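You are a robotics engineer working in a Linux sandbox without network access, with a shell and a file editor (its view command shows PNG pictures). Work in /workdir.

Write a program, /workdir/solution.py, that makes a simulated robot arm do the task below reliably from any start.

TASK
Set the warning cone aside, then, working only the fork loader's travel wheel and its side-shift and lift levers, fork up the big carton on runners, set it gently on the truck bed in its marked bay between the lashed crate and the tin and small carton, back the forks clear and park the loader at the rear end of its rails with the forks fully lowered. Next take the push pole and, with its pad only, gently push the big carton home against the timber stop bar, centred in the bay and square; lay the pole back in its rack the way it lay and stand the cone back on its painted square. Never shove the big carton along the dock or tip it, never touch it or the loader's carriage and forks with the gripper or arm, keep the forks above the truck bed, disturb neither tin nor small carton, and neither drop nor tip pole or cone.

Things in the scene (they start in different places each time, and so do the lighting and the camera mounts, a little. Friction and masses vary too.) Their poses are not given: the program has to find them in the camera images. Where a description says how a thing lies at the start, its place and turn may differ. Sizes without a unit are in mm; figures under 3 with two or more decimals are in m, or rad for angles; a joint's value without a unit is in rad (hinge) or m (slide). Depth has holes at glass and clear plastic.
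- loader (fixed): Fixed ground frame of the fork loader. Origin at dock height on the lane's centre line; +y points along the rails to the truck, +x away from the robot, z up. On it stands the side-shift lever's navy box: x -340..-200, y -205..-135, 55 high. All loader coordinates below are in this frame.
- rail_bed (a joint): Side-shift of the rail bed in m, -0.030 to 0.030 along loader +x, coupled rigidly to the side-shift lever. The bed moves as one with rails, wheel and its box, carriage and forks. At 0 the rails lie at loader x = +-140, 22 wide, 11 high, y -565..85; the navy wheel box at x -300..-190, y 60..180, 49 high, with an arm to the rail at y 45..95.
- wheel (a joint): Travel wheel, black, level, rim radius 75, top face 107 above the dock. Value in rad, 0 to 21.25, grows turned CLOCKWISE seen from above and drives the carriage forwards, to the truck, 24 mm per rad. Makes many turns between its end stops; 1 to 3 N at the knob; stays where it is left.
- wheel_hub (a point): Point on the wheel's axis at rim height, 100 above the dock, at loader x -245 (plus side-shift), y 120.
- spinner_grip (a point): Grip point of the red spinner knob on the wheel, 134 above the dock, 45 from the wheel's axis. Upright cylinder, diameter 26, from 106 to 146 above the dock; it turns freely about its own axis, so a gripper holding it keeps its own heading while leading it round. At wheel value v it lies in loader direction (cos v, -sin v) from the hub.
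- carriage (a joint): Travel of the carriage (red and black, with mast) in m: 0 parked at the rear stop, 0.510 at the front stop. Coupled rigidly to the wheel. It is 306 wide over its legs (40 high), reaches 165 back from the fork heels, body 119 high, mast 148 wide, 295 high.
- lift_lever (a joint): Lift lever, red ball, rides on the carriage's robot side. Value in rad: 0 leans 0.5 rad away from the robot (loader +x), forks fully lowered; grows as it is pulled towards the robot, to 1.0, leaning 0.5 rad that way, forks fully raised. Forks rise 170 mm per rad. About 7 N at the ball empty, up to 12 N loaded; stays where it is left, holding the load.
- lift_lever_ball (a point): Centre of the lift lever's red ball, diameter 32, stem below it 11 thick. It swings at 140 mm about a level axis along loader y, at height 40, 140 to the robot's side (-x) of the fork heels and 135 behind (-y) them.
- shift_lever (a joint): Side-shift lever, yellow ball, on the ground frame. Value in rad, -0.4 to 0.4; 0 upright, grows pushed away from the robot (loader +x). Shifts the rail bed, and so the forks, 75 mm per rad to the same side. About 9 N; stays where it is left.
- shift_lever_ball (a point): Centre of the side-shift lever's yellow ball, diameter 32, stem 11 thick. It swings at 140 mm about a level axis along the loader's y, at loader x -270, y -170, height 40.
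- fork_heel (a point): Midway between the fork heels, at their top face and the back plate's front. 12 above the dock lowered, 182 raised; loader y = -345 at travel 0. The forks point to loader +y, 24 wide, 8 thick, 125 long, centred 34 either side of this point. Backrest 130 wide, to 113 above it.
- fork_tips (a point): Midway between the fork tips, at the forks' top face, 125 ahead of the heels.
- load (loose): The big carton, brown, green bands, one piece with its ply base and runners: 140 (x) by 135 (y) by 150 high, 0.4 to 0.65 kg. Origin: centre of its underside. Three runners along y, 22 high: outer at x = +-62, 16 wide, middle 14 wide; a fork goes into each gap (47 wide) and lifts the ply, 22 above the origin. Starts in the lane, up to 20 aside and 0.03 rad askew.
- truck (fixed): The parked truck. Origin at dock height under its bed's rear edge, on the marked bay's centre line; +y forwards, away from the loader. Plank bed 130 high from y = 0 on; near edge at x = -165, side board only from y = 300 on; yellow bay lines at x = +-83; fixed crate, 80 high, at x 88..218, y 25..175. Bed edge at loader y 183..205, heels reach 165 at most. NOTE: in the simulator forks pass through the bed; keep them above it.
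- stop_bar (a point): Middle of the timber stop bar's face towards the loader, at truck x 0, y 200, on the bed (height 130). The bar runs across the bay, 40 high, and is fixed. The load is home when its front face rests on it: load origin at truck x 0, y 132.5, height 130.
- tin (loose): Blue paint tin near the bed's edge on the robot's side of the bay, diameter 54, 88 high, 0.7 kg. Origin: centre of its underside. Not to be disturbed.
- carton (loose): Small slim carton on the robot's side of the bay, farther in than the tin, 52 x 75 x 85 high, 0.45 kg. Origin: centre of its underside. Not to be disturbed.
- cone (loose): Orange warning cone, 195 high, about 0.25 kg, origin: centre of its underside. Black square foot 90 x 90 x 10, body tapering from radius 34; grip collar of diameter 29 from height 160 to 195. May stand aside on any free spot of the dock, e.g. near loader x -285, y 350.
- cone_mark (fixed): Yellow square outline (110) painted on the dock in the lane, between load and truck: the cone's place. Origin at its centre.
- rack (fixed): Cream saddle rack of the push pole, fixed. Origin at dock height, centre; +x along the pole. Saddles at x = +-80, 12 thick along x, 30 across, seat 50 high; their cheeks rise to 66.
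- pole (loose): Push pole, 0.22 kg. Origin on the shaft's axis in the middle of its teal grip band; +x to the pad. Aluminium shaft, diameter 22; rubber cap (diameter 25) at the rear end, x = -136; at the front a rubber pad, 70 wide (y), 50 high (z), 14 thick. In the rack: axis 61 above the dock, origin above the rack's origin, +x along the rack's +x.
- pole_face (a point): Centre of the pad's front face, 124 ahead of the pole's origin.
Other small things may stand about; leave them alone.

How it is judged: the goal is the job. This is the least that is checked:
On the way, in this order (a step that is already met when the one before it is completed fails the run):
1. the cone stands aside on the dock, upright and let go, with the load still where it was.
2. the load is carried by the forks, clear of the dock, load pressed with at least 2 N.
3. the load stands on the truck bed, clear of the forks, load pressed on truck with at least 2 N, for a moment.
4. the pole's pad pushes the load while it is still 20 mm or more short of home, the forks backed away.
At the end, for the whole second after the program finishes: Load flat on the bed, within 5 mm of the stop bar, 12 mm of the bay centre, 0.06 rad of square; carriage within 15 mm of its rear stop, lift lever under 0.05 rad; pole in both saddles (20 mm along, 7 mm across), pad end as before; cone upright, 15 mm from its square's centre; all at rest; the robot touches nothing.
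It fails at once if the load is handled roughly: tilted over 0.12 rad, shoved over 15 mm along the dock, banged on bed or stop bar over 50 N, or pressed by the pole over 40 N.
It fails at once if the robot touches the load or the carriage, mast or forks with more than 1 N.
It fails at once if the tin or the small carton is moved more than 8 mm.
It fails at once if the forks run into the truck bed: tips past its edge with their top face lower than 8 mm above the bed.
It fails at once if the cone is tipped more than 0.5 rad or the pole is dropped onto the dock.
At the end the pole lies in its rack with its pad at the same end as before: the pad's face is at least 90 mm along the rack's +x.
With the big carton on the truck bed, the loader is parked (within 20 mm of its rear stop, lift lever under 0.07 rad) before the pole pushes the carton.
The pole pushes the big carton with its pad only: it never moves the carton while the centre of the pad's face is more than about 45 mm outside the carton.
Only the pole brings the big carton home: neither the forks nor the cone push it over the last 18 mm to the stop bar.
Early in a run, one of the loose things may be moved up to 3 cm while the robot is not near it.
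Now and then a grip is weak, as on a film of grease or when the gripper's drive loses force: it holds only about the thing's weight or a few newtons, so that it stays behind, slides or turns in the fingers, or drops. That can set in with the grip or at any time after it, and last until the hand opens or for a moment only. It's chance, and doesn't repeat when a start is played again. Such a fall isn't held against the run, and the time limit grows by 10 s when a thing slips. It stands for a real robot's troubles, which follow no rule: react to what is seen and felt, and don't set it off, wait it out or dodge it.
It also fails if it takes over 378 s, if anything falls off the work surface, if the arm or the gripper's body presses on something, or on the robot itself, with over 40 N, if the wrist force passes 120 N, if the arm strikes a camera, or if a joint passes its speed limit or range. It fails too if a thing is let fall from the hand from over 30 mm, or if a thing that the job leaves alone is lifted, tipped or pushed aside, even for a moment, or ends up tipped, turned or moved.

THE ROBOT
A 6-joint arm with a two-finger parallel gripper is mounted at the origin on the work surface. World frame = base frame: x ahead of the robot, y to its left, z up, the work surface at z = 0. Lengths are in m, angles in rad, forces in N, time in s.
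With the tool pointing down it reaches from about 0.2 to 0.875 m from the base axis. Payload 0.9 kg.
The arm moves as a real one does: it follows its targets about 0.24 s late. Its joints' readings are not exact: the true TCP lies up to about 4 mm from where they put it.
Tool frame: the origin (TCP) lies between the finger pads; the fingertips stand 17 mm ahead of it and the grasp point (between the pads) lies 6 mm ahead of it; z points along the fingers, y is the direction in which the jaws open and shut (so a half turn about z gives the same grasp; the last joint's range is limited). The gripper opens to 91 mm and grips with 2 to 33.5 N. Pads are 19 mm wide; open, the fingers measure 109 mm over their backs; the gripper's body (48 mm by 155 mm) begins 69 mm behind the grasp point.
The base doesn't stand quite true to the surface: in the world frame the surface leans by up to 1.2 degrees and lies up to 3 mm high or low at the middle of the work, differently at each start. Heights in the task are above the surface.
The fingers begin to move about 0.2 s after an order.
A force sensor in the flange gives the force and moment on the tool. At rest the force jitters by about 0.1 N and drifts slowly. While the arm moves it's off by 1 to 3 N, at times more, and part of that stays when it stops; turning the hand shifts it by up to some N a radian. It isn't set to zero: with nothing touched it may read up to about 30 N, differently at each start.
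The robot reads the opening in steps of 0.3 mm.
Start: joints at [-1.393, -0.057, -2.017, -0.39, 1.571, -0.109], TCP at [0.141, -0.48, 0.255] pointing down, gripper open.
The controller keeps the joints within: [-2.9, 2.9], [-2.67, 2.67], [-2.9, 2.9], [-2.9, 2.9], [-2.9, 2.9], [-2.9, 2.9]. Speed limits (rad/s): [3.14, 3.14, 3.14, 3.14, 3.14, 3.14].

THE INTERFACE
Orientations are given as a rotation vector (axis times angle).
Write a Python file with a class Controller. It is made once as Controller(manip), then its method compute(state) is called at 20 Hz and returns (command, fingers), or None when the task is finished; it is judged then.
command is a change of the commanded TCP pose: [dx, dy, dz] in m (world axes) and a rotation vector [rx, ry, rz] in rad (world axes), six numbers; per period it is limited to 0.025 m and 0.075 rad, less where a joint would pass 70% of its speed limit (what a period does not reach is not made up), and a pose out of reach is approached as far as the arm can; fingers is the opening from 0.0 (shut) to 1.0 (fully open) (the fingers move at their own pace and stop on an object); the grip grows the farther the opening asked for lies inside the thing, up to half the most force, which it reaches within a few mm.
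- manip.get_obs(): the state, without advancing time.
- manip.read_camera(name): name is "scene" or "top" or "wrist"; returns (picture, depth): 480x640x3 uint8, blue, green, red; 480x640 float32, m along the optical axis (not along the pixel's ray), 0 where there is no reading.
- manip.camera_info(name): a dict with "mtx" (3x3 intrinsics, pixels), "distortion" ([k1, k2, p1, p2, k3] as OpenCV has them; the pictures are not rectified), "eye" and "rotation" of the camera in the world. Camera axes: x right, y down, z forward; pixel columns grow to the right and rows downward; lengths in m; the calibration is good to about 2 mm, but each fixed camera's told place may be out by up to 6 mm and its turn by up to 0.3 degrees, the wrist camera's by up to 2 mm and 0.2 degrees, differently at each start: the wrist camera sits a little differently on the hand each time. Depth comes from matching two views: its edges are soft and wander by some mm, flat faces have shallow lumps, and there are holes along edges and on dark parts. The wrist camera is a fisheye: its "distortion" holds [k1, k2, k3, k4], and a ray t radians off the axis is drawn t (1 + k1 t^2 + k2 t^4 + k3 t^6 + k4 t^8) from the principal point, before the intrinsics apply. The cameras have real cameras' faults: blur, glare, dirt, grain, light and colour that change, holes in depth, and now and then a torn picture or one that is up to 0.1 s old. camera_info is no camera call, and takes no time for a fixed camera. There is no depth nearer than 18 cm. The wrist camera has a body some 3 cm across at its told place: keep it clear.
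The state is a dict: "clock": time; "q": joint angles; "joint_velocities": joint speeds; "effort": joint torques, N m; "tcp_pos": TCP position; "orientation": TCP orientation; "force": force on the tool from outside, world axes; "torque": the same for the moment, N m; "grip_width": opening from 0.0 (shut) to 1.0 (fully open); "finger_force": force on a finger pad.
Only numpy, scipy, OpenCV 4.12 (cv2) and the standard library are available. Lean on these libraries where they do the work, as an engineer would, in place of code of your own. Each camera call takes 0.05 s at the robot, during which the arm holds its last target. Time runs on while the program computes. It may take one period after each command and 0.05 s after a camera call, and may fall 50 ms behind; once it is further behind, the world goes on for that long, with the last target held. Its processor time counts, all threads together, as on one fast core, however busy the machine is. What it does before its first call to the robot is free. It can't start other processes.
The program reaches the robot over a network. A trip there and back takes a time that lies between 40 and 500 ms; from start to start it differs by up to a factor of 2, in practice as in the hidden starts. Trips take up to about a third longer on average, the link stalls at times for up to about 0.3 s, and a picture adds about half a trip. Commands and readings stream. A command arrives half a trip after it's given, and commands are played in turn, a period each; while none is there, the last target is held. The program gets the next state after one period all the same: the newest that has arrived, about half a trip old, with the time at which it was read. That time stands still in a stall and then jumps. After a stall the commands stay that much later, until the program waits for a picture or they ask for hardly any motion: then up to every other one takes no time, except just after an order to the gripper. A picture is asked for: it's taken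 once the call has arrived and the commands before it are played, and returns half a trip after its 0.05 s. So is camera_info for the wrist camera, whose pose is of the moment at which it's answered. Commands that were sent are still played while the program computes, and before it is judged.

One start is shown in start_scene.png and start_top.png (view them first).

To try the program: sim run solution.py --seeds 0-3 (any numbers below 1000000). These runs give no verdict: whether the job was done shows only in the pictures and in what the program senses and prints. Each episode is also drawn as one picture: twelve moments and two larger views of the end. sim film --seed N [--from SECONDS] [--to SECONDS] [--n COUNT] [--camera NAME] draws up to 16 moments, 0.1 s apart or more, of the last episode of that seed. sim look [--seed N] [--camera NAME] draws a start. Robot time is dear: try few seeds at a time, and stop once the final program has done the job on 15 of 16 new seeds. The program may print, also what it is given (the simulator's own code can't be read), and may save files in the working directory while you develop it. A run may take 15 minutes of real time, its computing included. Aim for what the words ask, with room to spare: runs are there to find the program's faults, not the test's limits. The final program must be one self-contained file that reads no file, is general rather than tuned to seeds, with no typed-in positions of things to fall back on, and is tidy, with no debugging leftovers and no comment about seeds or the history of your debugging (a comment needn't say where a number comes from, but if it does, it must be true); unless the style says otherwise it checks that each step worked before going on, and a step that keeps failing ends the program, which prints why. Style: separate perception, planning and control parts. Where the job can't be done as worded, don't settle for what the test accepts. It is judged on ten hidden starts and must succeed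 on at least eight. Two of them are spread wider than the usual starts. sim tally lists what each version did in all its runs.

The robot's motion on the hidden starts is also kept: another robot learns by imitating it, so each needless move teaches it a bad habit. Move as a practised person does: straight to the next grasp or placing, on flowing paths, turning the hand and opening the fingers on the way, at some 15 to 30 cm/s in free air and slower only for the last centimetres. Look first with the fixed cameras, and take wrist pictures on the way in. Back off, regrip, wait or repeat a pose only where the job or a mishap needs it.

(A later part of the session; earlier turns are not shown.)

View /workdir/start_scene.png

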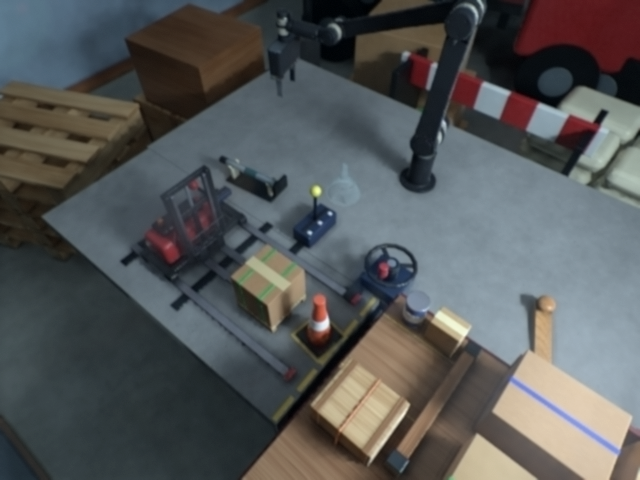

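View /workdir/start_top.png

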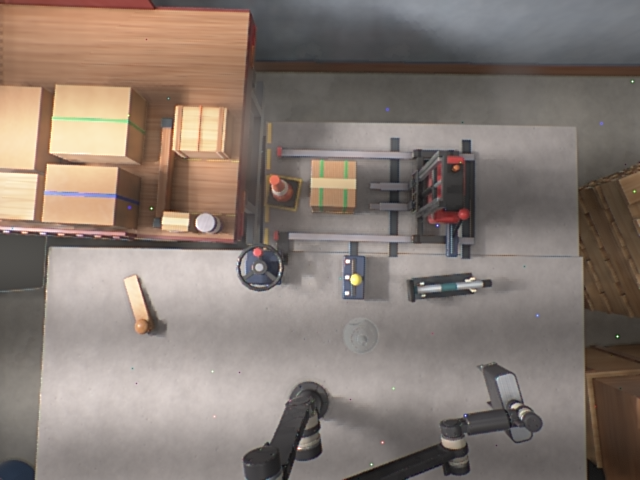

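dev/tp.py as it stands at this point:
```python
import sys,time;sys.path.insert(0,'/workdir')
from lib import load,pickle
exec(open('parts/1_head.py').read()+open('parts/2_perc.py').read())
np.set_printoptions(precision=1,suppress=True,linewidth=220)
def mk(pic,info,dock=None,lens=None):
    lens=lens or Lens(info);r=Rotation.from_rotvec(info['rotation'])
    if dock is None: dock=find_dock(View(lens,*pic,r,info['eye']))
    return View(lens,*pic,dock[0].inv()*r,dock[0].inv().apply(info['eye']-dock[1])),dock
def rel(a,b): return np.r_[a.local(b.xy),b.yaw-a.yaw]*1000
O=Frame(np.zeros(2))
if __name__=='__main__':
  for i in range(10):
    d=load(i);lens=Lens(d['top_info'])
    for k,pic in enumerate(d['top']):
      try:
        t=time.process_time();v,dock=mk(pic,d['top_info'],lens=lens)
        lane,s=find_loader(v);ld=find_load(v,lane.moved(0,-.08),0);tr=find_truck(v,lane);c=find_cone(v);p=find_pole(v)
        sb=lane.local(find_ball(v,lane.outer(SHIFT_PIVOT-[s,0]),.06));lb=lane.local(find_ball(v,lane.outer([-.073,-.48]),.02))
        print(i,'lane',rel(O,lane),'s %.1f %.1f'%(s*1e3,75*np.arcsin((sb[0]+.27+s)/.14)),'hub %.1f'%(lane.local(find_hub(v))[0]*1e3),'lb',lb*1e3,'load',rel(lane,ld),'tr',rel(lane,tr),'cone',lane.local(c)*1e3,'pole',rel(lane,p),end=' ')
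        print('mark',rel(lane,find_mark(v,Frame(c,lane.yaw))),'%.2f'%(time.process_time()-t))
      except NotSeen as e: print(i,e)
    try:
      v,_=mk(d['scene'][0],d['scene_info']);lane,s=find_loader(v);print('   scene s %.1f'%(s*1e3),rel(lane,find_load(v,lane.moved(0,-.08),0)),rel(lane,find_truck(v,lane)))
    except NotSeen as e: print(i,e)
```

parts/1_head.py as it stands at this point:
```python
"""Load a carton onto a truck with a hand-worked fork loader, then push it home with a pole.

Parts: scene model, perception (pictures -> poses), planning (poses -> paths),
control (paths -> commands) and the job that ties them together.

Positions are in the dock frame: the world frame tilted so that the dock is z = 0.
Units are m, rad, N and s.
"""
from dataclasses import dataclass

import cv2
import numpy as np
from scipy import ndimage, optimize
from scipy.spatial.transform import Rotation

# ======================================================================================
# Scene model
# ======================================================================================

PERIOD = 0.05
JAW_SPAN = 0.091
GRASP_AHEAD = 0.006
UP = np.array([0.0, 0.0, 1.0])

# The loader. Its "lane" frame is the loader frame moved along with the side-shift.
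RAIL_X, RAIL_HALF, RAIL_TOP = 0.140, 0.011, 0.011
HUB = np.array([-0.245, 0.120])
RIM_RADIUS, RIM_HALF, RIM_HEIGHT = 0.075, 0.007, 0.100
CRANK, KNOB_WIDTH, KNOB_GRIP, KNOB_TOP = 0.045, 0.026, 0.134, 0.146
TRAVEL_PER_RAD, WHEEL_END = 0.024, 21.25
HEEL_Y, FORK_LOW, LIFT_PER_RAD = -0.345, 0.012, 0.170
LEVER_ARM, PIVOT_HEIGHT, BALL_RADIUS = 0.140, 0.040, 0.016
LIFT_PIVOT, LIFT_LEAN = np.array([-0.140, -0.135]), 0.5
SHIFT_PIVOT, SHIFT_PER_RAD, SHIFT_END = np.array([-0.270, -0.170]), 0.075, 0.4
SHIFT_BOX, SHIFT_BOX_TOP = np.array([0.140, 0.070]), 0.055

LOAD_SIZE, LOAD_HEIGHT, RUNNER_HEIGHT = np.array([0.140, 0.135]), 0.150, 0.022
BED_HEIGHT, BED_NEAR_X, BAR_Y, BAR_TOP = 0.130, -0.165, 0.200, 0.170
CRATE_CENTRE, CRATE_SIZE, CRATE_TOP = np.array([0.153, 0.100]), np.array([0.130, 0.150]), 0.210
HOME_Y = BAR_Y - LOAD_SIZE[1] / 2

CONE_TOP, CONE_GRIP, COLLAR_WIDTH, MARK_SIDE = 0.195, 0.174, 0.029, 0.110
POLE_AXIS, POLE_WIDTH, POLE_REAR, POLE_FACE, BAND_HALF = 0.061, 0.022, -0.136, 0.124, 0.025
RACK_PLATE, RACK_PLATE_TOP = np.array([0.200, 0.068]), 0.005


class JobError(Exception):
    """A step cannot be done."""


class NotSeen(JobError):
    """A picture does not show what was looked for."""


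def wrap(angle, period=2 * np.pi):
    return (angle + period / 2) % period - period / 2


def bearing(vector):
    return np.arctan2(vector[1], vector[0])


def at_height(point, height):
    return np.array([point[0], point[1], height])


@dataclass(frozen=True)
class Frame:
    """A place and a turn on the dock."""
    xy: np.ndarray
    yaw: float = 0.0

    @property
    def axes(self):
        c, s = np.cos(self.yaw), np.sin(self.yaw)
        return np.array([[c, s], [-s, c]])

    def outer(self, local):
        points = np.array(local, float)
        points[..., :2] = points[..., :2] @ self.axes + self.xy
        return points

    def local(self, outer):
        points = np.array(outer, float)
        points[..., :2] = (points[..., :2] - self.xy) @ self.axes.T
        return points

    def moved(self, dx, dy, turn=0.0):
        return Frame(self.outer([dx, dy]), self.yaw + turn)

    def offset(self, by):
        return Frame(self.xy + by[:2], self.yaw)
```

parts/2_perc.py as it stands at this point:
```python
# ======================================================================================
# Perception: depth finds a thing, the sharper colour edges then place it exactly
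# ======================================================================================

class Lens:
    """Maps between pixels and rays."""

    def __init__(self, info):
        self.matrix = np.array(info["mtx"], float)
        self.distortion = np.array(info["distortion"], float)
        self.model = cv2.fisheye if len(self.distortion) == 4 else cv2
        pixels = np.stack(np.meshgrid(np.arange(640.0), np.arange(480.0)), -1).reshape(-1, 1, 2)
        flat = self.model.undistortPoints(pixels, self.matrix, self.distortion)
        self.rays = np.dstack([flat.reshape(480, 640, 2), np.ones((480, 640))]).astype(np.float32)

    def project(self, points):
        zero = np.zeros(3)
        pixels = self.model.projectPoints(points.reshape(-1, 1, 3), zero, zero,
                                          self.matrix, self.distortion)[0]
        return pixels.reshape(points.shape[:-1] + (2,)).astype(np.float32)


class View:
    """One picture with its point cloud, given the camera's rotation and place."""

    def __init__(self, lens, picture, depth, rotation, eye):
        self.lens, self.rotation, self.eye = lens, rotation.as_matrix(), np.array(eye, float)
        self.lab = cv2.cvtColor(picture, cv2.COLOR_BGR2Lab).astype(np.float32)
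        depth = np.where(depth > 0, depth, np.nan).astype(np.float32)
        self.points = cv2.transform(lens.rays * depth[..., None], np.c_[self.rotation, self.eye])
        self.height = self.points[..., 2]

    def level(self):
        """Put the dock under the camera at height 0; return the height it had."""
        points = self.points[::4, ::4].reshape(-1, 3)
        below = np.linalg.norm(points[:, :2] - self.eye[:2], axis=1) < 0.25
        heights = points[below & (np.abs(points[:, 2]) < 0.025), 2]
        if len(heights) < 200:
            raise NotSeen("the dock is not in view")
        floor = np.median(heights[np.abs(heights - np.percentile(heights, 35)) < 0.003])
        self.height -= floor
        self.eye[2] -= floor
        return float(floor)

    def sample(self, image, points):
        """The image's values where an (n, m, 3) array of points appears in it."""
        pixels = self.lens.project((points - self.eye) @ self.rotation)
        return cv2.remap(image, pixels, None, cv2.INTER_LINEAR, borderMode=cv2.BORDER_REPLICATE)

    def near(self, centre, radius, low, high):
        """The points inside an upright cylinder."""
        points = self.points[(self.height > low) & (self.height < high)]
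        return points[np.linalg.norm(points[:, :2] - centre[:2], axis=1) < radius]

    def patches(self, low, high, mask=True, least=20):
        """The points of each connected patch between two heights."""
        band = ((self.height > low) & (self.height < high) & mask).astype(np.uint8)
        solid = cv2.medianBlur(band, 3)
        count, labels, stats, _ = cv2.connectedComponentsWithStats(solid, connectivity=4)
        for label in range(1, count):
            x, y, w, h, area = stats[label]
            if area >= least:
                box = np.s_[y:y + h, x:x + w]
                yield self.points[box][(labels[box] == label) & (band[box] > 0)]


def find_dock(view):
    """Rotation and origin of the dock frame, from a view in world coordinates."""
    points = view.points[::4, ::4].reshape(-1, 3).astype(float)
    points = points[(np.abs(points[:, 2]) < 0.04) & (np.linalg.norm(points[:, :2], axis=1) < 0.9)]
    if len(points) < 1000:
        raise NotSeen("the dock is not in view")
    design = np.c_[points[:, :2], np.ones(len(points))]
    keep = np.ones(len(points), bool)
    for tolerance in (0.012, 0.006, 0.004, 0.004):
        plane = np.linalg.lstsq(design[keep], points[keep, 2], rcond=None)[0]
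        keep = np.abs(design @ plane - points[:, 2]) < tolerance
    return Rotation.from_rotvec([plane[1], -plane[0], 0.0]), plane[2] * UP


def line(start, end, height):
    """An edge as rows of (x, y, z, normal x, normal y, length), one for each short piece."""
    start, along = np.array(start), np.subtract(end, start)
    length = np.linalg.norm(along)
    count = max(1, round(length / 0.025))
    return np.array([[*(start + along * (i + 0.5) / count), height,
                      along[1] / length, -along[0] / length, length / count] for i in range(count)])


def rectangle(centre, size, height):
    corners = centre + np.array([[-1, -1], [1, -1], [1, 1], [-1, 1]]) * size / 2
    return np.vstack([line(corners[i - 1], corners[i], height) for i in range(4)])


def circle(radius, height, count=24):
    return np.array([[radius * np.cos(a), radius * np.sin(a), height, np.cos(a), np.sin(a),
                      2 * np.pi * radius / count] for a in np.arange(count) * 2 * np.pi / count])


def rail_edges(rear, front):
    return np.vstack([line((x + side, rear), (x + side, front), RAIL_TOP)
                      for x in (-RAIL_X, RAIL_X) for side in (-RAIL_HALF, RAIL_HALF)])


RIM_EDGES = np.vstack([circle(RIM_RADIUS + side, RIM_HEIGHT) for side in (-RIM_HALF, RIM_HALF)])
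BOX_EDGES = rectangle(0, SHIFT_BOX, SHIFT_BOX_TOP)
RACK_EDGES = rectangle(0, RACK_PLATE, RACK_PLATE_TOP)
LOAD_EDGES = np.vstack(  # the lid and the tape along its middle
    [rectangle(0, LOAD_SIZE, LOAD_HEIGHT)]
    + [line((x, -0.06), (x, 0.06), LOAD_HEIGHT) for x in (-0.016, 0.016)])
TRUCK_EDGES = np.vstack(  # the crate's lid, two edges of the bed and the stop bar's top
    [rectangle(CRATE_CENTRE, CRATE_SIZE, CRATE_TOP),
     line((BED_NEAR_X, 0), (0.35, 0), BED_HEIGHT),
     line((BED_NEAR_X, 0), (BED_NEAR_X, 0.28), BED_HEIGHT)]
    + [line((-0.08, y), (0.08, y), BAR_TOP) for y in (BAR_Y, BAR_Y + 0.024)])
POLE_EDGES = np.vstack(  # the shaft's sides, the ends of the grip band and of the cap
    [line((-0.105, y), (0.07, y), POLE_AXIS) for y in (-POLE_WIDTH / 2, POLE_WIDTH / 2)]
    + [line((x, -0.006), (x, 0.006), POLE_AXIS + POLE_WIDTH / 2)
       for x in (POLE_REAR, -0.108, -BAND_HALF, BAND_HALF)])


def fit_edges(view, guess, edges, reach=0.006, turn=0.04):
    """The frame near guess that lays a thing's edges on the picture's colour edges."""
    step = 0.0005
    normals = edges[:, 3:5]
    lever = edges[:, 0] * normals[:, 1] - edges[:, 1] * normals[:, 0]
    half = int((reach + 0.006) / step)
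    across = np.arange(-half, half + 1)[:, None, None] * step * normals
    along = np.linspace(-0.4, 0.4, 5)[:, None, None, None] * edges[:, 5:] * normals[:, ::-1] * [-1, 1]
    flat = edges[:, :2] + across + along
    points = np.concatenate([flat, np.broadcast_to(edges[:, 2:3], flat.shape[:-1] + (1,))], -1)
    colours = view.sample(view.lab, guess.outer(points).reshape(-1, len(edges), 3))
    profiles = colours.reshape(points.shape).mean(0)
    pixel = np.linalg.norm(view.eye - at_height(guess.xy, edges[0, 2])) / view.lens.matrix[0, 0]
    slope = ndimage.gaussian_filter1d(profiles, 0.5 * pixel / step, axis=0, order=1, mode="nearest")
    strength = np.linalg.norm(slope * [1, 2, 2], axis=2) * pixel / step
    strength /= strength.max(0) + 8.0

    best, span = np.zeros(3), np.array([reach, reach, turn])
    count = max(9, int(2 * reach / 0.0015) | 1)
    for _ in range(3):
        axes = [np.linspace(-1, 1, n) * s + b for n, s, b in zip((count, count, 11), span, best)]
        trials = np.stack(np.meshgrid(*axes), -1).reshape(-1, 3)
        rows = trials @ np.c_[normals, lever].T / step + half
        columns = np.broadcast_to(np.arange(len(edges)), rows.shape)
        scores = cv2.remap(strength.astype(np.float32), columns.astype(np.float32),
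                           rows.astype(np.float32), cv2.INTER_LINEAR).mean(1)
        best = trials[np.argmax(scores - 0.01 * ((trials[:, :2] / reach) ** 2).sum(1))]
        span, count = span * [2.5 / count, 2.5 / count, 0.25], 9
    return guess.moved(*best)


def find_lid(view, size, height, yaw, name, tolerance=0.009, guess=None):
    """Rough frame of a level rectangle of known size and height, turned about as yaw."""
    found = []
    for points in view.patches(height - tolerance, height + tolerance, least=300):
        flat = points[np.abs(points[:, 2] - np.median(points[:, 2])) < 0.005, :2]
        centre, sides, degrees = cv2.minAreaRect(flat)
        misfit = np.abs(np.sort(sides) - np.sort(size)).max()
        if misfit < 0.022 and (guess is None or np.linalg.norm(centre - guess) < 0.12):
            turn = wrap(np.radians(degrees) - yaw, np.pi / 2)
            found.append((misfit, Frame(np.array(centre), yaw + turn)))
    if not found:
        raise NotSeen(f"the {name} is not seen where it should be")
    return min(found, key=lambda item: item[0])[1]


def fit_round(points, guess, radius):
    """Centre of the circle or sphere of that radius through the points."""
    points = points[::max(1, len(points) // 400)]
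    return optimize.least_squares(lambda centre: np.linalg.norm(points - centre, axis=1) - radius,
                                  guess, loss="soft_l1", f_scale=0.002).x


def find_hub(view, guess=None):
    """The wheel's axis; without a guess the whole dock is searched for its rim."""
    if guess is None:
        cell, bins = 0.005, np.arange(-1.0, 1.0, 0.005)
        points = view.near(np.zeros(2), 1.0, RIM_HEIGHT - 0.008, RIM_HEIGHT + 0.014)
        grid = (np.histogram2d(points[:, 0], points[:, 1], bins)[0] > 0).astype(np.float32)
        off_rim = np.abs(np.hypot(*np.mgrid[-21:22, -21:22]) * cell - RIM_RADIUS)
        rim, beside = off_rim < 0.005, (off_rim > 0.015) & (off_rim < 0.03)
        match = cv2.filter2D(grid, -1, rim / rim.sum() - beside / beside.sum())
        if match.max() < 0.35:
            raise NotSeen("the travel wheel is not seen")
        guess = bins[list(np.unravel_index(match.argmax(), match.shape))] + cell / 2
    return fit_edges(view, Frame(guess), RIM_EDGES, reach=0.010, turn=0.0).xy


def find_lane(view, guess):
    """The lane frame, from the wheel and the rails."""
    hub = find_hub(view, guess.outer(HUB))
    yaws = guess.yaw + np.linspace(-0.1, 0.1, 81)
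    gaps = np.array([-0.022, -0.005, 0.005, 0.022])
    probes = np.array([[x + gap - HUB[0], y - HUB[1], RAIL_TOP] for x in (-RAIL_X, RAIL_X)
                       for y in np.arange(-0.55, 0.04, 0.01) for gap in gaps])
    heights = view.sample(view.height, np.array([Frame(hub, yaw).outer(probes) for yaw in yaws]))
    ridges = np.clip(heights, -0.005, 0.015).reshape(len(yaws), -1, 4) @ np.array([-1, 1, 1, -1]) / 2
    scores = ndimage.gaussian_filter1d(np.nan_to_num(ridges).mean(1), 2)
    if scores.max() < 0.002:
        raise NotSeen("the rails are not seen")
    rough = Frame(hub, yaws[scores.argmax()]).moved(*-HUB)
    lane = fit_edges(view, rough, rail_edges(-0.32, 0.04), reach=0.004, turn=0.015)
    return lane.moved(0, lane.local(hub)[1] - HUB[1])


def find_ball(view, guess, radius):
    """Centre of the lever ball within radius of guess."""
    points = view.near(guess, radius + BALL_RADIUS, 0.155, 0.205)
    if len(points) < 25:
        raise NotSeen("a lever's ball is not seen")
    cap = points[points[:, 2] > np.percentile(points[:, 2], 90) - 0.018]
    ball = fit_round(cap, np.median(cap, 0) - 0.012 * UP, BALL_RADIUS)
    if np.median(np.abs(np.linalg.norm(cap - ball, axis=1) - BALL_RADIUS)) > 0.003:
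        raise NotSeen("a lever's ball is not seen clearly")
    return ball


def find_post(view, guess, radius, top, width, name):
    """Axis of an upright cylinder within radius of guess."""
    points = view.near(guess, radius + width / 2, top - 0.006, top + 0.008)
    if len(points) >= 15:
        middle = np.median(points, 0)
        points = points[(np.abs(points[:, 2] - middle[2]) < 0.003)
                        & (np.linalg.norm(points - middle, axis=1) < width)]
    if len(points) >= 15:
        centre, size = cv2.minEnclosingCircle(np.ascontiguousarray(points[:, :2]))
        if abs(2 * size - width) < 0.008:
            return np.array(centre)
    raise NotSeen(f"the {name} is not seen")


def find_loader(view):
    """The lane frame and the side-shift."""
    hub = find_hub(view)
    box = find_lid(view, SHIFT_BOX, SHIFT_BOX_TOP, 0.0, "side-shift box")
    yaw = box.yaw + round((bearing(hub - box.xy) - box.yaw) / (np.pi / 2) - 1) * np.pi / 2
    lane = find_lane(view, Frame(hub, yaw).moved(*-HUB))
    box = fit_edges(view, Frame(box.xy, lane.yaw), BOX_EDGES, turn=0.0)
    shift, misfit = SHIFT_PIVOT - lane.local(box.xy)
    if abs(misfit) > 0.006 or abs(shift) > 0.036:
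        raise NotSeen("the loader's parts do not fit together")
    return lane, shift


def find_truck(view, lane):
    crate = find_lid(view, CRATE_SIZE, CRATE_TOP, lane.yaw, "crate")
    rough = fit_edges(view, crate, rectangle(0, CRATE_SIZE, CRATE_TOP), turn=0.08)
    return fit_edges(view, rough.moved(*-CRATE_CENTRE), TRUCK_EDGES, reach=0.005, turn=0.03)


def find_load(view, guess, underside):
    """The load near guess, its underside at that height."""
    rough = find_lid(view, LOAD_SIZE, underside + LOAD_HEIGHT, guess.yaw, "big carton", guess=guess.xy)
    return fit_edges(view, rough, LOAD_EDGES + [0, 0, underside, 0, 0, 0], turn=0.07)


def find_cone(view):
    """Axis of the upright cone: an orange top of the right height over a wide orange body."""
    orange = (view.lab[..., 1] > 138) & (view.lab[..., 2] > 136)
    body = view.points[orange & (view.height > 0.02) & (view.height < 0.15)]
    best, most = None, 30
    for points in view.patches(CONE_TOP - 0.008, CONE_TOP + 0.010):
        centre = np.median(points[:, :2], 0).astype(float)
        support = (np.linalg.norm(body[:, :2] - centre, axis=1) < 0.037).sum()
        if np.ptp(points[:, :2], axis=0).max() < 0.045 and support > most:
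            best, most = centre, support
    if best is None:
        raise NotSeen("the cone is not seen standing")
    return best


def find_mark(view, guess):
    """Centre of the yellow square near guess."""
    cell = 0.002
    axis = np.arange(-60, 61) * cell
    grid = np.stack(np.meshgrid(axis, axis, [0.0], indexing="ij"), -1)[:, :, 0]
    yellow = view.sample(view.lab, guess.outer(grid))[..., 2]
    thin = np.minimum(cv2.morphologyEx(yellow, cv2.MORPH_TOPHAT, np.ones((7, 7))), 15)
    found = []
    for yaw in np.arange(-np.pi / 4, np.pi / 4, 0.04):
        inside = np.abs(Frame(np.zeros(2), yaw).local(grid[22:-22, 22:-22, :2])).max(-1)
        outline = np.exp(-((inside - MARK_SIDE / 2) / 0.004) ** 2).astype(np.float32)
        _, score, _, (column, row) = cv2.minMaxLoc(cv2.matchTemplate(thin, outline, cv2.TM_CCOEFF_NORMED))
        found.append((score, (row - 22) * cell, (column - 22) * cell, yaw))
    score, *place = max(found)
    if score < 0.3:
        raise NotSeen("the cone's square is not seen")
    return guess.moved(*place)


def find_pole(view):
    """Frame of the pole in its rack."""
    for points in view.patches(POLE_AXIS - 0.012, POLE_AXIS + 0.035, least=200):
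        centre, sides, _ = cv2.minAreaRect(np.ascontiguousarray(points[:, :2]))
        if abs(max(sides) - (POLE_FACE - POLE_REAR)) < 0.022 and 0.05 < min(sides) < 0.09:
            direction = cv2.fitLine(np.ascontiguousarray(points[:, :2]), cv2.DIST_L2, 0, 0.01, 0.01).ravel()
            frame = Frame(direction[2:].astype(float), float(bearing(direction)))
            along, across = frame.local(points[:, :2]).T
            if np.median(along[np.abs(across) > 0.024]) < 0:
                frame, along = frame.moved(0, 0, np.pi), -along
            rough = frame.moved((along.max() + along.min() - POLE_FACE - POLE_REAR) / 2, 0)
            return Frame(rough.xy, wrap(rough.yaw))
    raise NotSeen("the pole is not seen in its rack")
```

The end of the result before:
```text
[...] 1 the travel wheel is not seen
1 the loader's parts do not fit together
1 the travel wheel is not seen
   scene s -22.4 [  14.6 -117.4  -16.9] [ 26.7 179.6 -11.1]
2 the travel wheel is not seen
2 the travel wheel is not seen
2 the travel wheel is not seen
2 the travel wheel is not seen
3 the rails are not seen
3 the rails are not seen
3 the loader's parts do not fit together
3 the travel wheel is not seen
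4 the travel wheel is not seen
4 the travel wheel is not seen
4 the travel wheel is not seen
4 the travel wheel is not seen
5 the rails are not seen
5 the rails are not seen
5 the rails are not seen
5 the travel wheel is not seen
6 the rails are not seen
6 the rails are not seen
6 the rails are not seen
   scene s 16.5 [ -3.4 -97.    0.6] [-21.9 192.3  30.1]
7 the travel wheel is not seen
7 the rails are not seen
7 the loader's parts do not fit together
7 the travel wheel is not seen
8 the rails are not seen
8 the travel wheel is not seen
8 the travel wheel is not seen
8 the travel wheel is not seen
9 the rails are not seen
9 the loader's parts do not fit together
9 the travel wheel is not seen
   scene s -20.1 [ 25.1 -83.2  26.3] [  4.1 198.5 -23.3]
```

```bash
cd /workdir; cat > dev/t1.py <<'E'
from tp import *
log,pics=pickle.load(open('data/ex.pkl','rb'))
d=load(0);v,dock=mk(d['top'][0],d['top_info'])
w,_=mk(*pics['knob']['wrist'],dock);print(w.level())
for u in(v,w):
    p=u.near(np.array([.45,.12]),.1,.06,.13);p=p[np.linalg.norm(p[:,:2]-[.452,.12],axis=1)>.06]
    c=fit_round(p[:,:2],[.45,.12],.075);r=np.linalg.norm(p[:,:2]-c,axis=1);print(c*1e3,np.percentile(r,[5,25,50,75,95])*1e3,np.percentile(p[:,2],[5,25,50,75,95])*1e3, find_hub(u,c)*1e3)
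print(find_hub(v)*1e3)
g=np.stack(np.meshgrid(.45+np.arange(-400,400)*.00025,.12+np.arange(-400,400)*.00025,[.1],indexing='ij'),-1)[:,:,0]
cv2.imwrite('pics/a.png',np.hstack([v.sample(d['top'][0][0],g),w.sample(pics['knob']['wrist'][0][0],g)]))
E
python3 dev/t1.py
```

View /workdir/pics/a.png

```text
-0.007348751649260521
[451.6 122.3] [61.7 65.3 70.1 74.1 80.8] [ 67.1  86.3  97.3 103.2 107.5] [448.4 126.3]
[453.2 132.9] [59.7 64.8 67.9 71.4 75.1] [ 99.2 103.7 105.2 106.  106.9] [457.7 134.1]
[ 677.5 -420.4]
```

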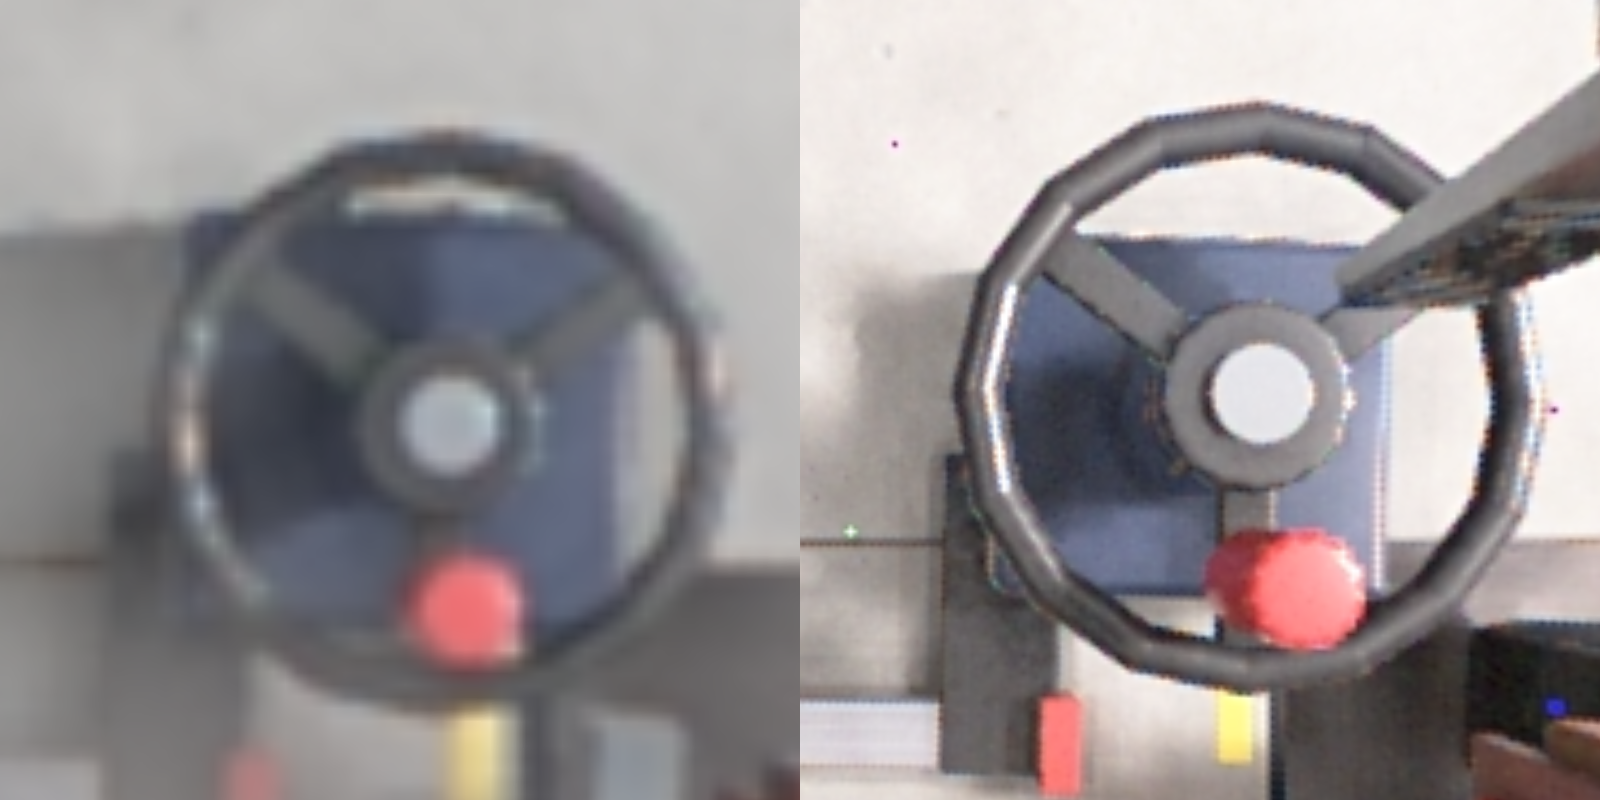

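```bash
cd /workdir; python3 - <<'E'
import re
p='parts/1_head.py';s=open(p).read()
s=s.replace("= 0.075, 0.007, 0.100","= 0.067, 0.006, 0.100\nCAP_RADIUS, CAP_TOP = 0.012, 0.112");open(p,'w').write(s)
p='parts/2_perc.py';s=open(p).read()
s=s.replace("RIM_EDGES = np.vstack([circle(RIM_RADIUS + side, RIM_HEIGHT) for side in (-RIM_HALF, RIM_HALF)])","WHEEL_EDGES = np.vstack([circle(RIM_RADIUS + RIM_HALF, RIM_HEIGHT), circle(CAP_RADIUS, CAP_TOP)])")
s=s.replace("(off_rim > 0.015) & (off_rim < 0.03)","(off_rim > 0.012) & (off_rim < 0.03)")
s=s.replace("""        match = cv2.filter2D(grid, -1, rim / rim.sum() - beside / beside.sum())
""","""        match = cv2.filter2D(grid, -1, rim / rim.sum() - beside / beside.sum())
""")
s=s.replace("""    return fit_edges(view, Frame(guess), RIM_EDGES, reach=0.010, turn=0.0).xy""","""    points = view.near(guess, RIM_RADIUS + 0.02, RIM_HEIGHT - 0.004, RIM_HEIGHT + 0.012)[:, :2]
    points = points[np.linalg.norm(points - guess, axis=1) > RIM_RADIUS - 0.02]
    if len(points) < 60:
        raise NotSeen("the travel wheel is not seen")
    return fit_edges(view, Frame(fit_round(points, guess, RIM_RADIUS)), WHEEL_EDGES, turn=0.0).xy""")
open(p,'w').write(s)
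E
cat >> dev/t1.py <<'E'
print(np.median(w.near(find_hub(w,c),.008,.09,.13)[:,2]))
E
python3 dev/t1.py;python3 dev/tp.py
```

```text
-0.007348751649260521
[451.6 122.3] [61.7 65.3 70.1 74.1 80.8] [ 67.1  86.3  97.3 103.2 107.5] [456.  130.5]
[453.2 132.9] [59.7 64.8 67.9 71.4 75.1] [ 99.2 103.7 105.2 106.  106.9] [449.5 132.1]
[455.8 130.5]
0.11083095
0 lane [695.5   2.8 -31.7] s -2.4 -2.2 hub -243.6 lb [ -71.1 -478.2  160.5] load [ 13.5 -87.6  14.6] tr [  0.8 203.6 -27.3] cone [ 94.9 340.4] pole [-292.3 -395.8 1567.3] mark [ 68.9 310.4 -25.4] 0.21
0 lane [695.5   2.7 -31.5] s -2.7 -1.0 hub -243.4 lb [ -72.7 -478.   160. ] load [ 13.5 -87.7  14.2] tr [  0.9 203.5 -26.8] cone [-20.   56.8] pole [-292.6 -396.4 1569.2] mark [-22.   58.8  54.6] 0.12
0 lane [695.4   2.9 -31.4] s -2.7 -1.8 hub -243.5 lb [ -70.3 -478.   160.7] load [ 13.6 -87.8  13.6] tr [  0.9 203.3 -27. ] cone [-19.6  57.2] pole [-292.6 -397.8 1568.5] mark [-21.6  59.2  54.6] 0.12
   scene s -4.8 [ 13.1 -87.6  11.2] [  1.1 204.2 -27.5]
1 lane [665.7  41.1  26. ] s -21.2 -20.8 hub -245.4 lb [ -71.9 -482.1  160.8] load [  13.1 -112.2   -4.2] tr [ 21.3 183.8   3.8] cone [27.9 60. ] pole [-300.5 -411.7 1428.3] mark [31.9 64.  94.6] 0.12
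1 lane [665.6  41.3  26.4] s -21.4 -21.0 hub -245.3 lb [ -74.  -481.8  161.1] load [  13.1 -112.5   -4. ] tr [ 21.2 183.4   4.2] cone [29.3 59.7] pole [-301.1 -415.  1422.2] mark [33.3 63.7 94.6] 0.11
1 lane [665.7  41.3  26.4] s -21.6 -21.3 hub -245.3 lb [ -73.4 -480.   160.8] load [  13.1 -112.4   -4.6] tr [ 21.3 183.6   3.8] cone [27.1 60.1] pole [-300.5 -412.7 1419.2] mark [33.1 64.1 94.6] 0.12
   scene s -23.0 [  14.1 -113.5   -4.6] [ 22.6 183.7   1.2]
2 lane [692.3   4.3 -25. ] s -0.2 0.4 hub -244.2 lb [ -71.3 -477.9  160.9] load [  3.5 -97.7 -29.2] tr [ -8.4 198.  -20.7] cone [-10.   62.8] pole [-260.5 -465.3 1706.1] mark [ -4.   64.8 174.6] 0.12
2 lane [692.    4.4 -24.1] s -0.3 0.3 hub -243.8 lb [ -71.2 -480.   159.3] load [  3.6 -97.6 -27.3] tr [ -8.1 197.8 -22.2] cone [-7.5 63. ] pole [-260.7 -466.2 1710. ] mark [ -3.5  67.  134.6] 0.12
2 lane [692.2   4.3 -24.8] s 0.0 1.0 hub -244.1 lb [ -71.1 -479.4  161.4] load [  3.6 -97.8 -28.2] tr [ -8.3 197.9 -21.2] cone [-7.3 65.1] pole [-260.2 -463.9 1714.3] mark [ -3.3  65.1 134.6] 0.12
   scene s -2.4 [  3.2 -97.3 -26.6] [ -7.5 198.4 -17.6]
3 lane [674.3  -3.6   3.5] s -8.6 -9.7 hub -245.7 lb [ -75.3 -479.6  161.6] load [  -7.6 -112.3  -24.8] tr [ 12.9 186.4  -0.4] cone [105.6 215. ] pole [-294.2 -362.6 1443.8] mark [ 75.6 207.   14.6] 0.13
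3 lane [674.3  -3.6   3.6] s -8.6 -9.1 hub -245.7 lb [ -74.4 -479.8  161.2] load [  -7.8 -112.3  -25.1] tr [ 12.9 186.3  -0.7] cone [-13.1  72.3] pole [-294.  -362.7 1446. ] mark [ -9.1  76.3 -65.4] 0.12
3 lane [674.5  -3.7   3.2] s -8.5 -8.9 hub -245.9 lb [ -73.4 -478.9  161.2] load [  -7.9 -112.1  -21.9] tr [ 12.6 186.5  -0. ] cone [112.8 211. ] pole [-294.2 -361.7 1446.9] mark [ 74.8 207.   14.6] 0.13
   scene s -15.1 [  -5.4 -113.8  -23.1] [ 19.1 185.7  -7.5]
4 lane [695.5  12.3 -31.1] s -0.1 -0.2 hub -245.4 lb [ -70.8 -483.   161.2] load [   4.5 -115.4  -22.3] tr [  7.5 195.8  -3.5] cone [ 6.9 71. ] pole [-282.3 -431.8 1646.3] mark [  10.9   79.  -145.4] 0.12
4 lane [695.5  12.3 -31.3] s -0.2 -1.2 hub -245.3 lb [ -72.3 -481.3  160.1] load [   4.6 -115.4  -19. ] tr [  7.2 195.8  -2.5] cone [ 6.  70.9] pole [-281.9 -433.5 1645.2] mark [  10.    78.9 -145.4] 0.12
4 lane [695.4  12.1 -31.8] s -0.3 -1.0 hub -245.5 lb [ -70.5 -480.6  160.8] load [   4.8 -115.3  -19. ] tr [  7.5 196.   -2.8] cone [ 5.1 72.7] pole [-282.2 -432.9 1649.9] mark [  11.1   78.7 -145.4] 0.12
   scene s -5.6 [   6.1 -115.   -19. ] [ 11.3 196.6  -1.6]
5 lane [709.6  27.6 -15.4] s 14.7 14.6 hub -244.5 lb [ -74.  -482.8  163.4] load [ -30.4 -116.7  -31.3] tr [-24.9 205.5 -17. ] cone [-12.6  58.6] pole [-282.3 -490.3 1429.1] mark [  -8.6   62.6 -145.4] 0.12
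5 lane [709.4  27.6 -14.4] s 14.7 15.8 hub -244.1 lb [ -72.8 -480.5  163. ] load [ -30.4 -116.6  -33.3] tr [-24.6 205.4 -17.8] cone [-13.3  58.1] pole [-282.4 -487.9 1419.6] mark [  -7.3   64.1 -145.4] 0.11
5 lane [709.4  27.7 -14.5] s 14.6 16.1 hub -244.2 lb [ -73.8 -480.6  161.8] load [ -30.4 -116.8  -33.1] tr [-24.6 205.4 -18.1] cone [-13.9  60.3] pole [-283.1 -491.5 1424.8] mark [  -7.9   62.3 -145.4] 0.11
   scene s 8.1 [ -28.5 -116.2  -30.5] [-21.1 203.8 -21.5]
6 lane [709.6   3.9  -2.4] s 20.2 21.6 hub -244.3 lb [ -71.7 -480.5  161.6] load [  -1.9 -103.3  -14. ] tr [-17.6 186.1  12.1] cone [-15.   57.3] pole [-314.3 -500.1 1513.3] mark [-11.   59.3 -25.4] 0.12
6 lane [709.4   4.4  -0.7] s 20.3 20.7 hub -244.0 lb [ -73.1 -484.4  160.4] load [  -1.7 -103.9  -14.2] tr [-17.  185.4  11.2] cone [-16.4  56.3] pole [-314.7 -497.  1510. ] mark [-10.4  60.3 -25.4] 0.12
6 lane [709.7   4.   -1.9] s 20.3 20.7 hub -244.5 lb [ -72.8 -482.8  160.3] load [  -2.1 -103.5  -12.2] tr [-17.7 186.   11.8] cone [-17.3  55.2] pole [-314.5 -497.4 1512.2] mark [-11.3  61.2 -25.4] 0.12
   scene s 16.5 [  -2.6 -102.3  -12.5] [-17.3 187.2  17. ]
7 lane [685.5  29.9 -12.4] s -6.4 -7.0 hub -244.6 lb [ -73.2 -481.9  162.5] load [ -1.4 -91.3  19.1] tr [ 14.9 193.8 -13.8] cone [-7.6 57. ] pole [-361.6 -431.6 1509.6] mark [  -3.6   61.  -145.4] 0.12
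7 lane [685.6  30.  -12.4] s -6.5 -7.3 hub -244.7 lb [ -72.4 -482.1  162.3] load [ -1.5 -91.4  18.3] tr [ 14.8 193.8 -13.8] cone [-7.7 54.6] pole [-361.7 -434.5 1506.2] mark [  -3.7   60.6 -145.4] 0.13
7 lane [685.7  29.8 -13.1] s -6.3 -5.6 hub -244.9 lb [ -71.6 -480.9  161.5] load [ -1.6 -91.2  19.1] tr [ 14.6 194.  -12.9] cone [105.6 225.4] pole [-361.2 -431.1 1503.5] mark [139.6 181.4  14.6] 0.12
   scene s -6.6 [ -3.1 -90.7  20.8] [ 14.2 194.5 -12.4]
8 lane [685.3  31.2  14. ] s -2.5 -1.2 hub -244.8 lb [ -73.  -478.9  162.1] load [  16.6 -114.3  -13.1] tr [-10.6 194.7 -15.2] cone [13.1 56.6] pole [-359.1 -427.8 1467.3] mark [ 21.1  62.6 -65.4] 0.13
8 lane [685.2  31.3  14.3] s -2.5 -0.3 hub -244.5 lb [ -73.5 -482.3  161.4] load [  16.7 -114.4  -14.6] tr [-10.5 194.5 -15.6] cone [13.  55.9] pole [-358.9 -426.5 1455.9] mark [ 21.   61.9 -65.4] 0.12
8 lane [685.3  31.2  13.8] s -2.5 -0.1 hub -244.7 lb [ -73.2 -480.   161.3] load [  16.5 -114.1  -13.7] tr [-10.8 194.6 -15.2] cone [13.1 56.4] pole [-358.6 -427.8 1465.7] mark [ 21.1  62.4 -65.4] 0.12
   scene s -7.0 [  16.1 -113.2   -5.8] [ -9.5 193.6 -12.8]
9 lane [686.9   4.4  14.3] s -17.3 -16.3 hub -243.7 lb [ -70.7 -479.1  161. ] load [ 25.9 -87.8  29. ] tr [  1.3 192.9 -23.1] cone [ 4.2 66.3] pole [-297.6 -458.  1589.4] mark [ 10.2  70.3 134.6] 0.12
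9 lane [686.9   4.4  14.3] s -17.0 -15.8 hub -243.6 lb [ -70.9 -481.9  162. ] load [ 25.8 -87.7  29.4] tr [  1.3 192.7 -23.4] cone [ 4.2 68.5] pole [-297.2 -458.2 1586.7] mark [10.2 72.5 94.6] 0.12
9 lane [686.9   4.4  13.8] s -17.7 -16.3 hub -243.8 lb [ -72.1 -478.9  158.6] load [ 25.8 -87.8  27.3] tr [  1.2 192.9 -23.4] cone [ 6.5 68.7] pole [-296.9 -457.8 1591.8] mark [ 10.5  70.7 134.6] 0.12
   scene s -20.3 [ 25.3 -88.3  25.8] [  4.5 193.5 -23.8]
```

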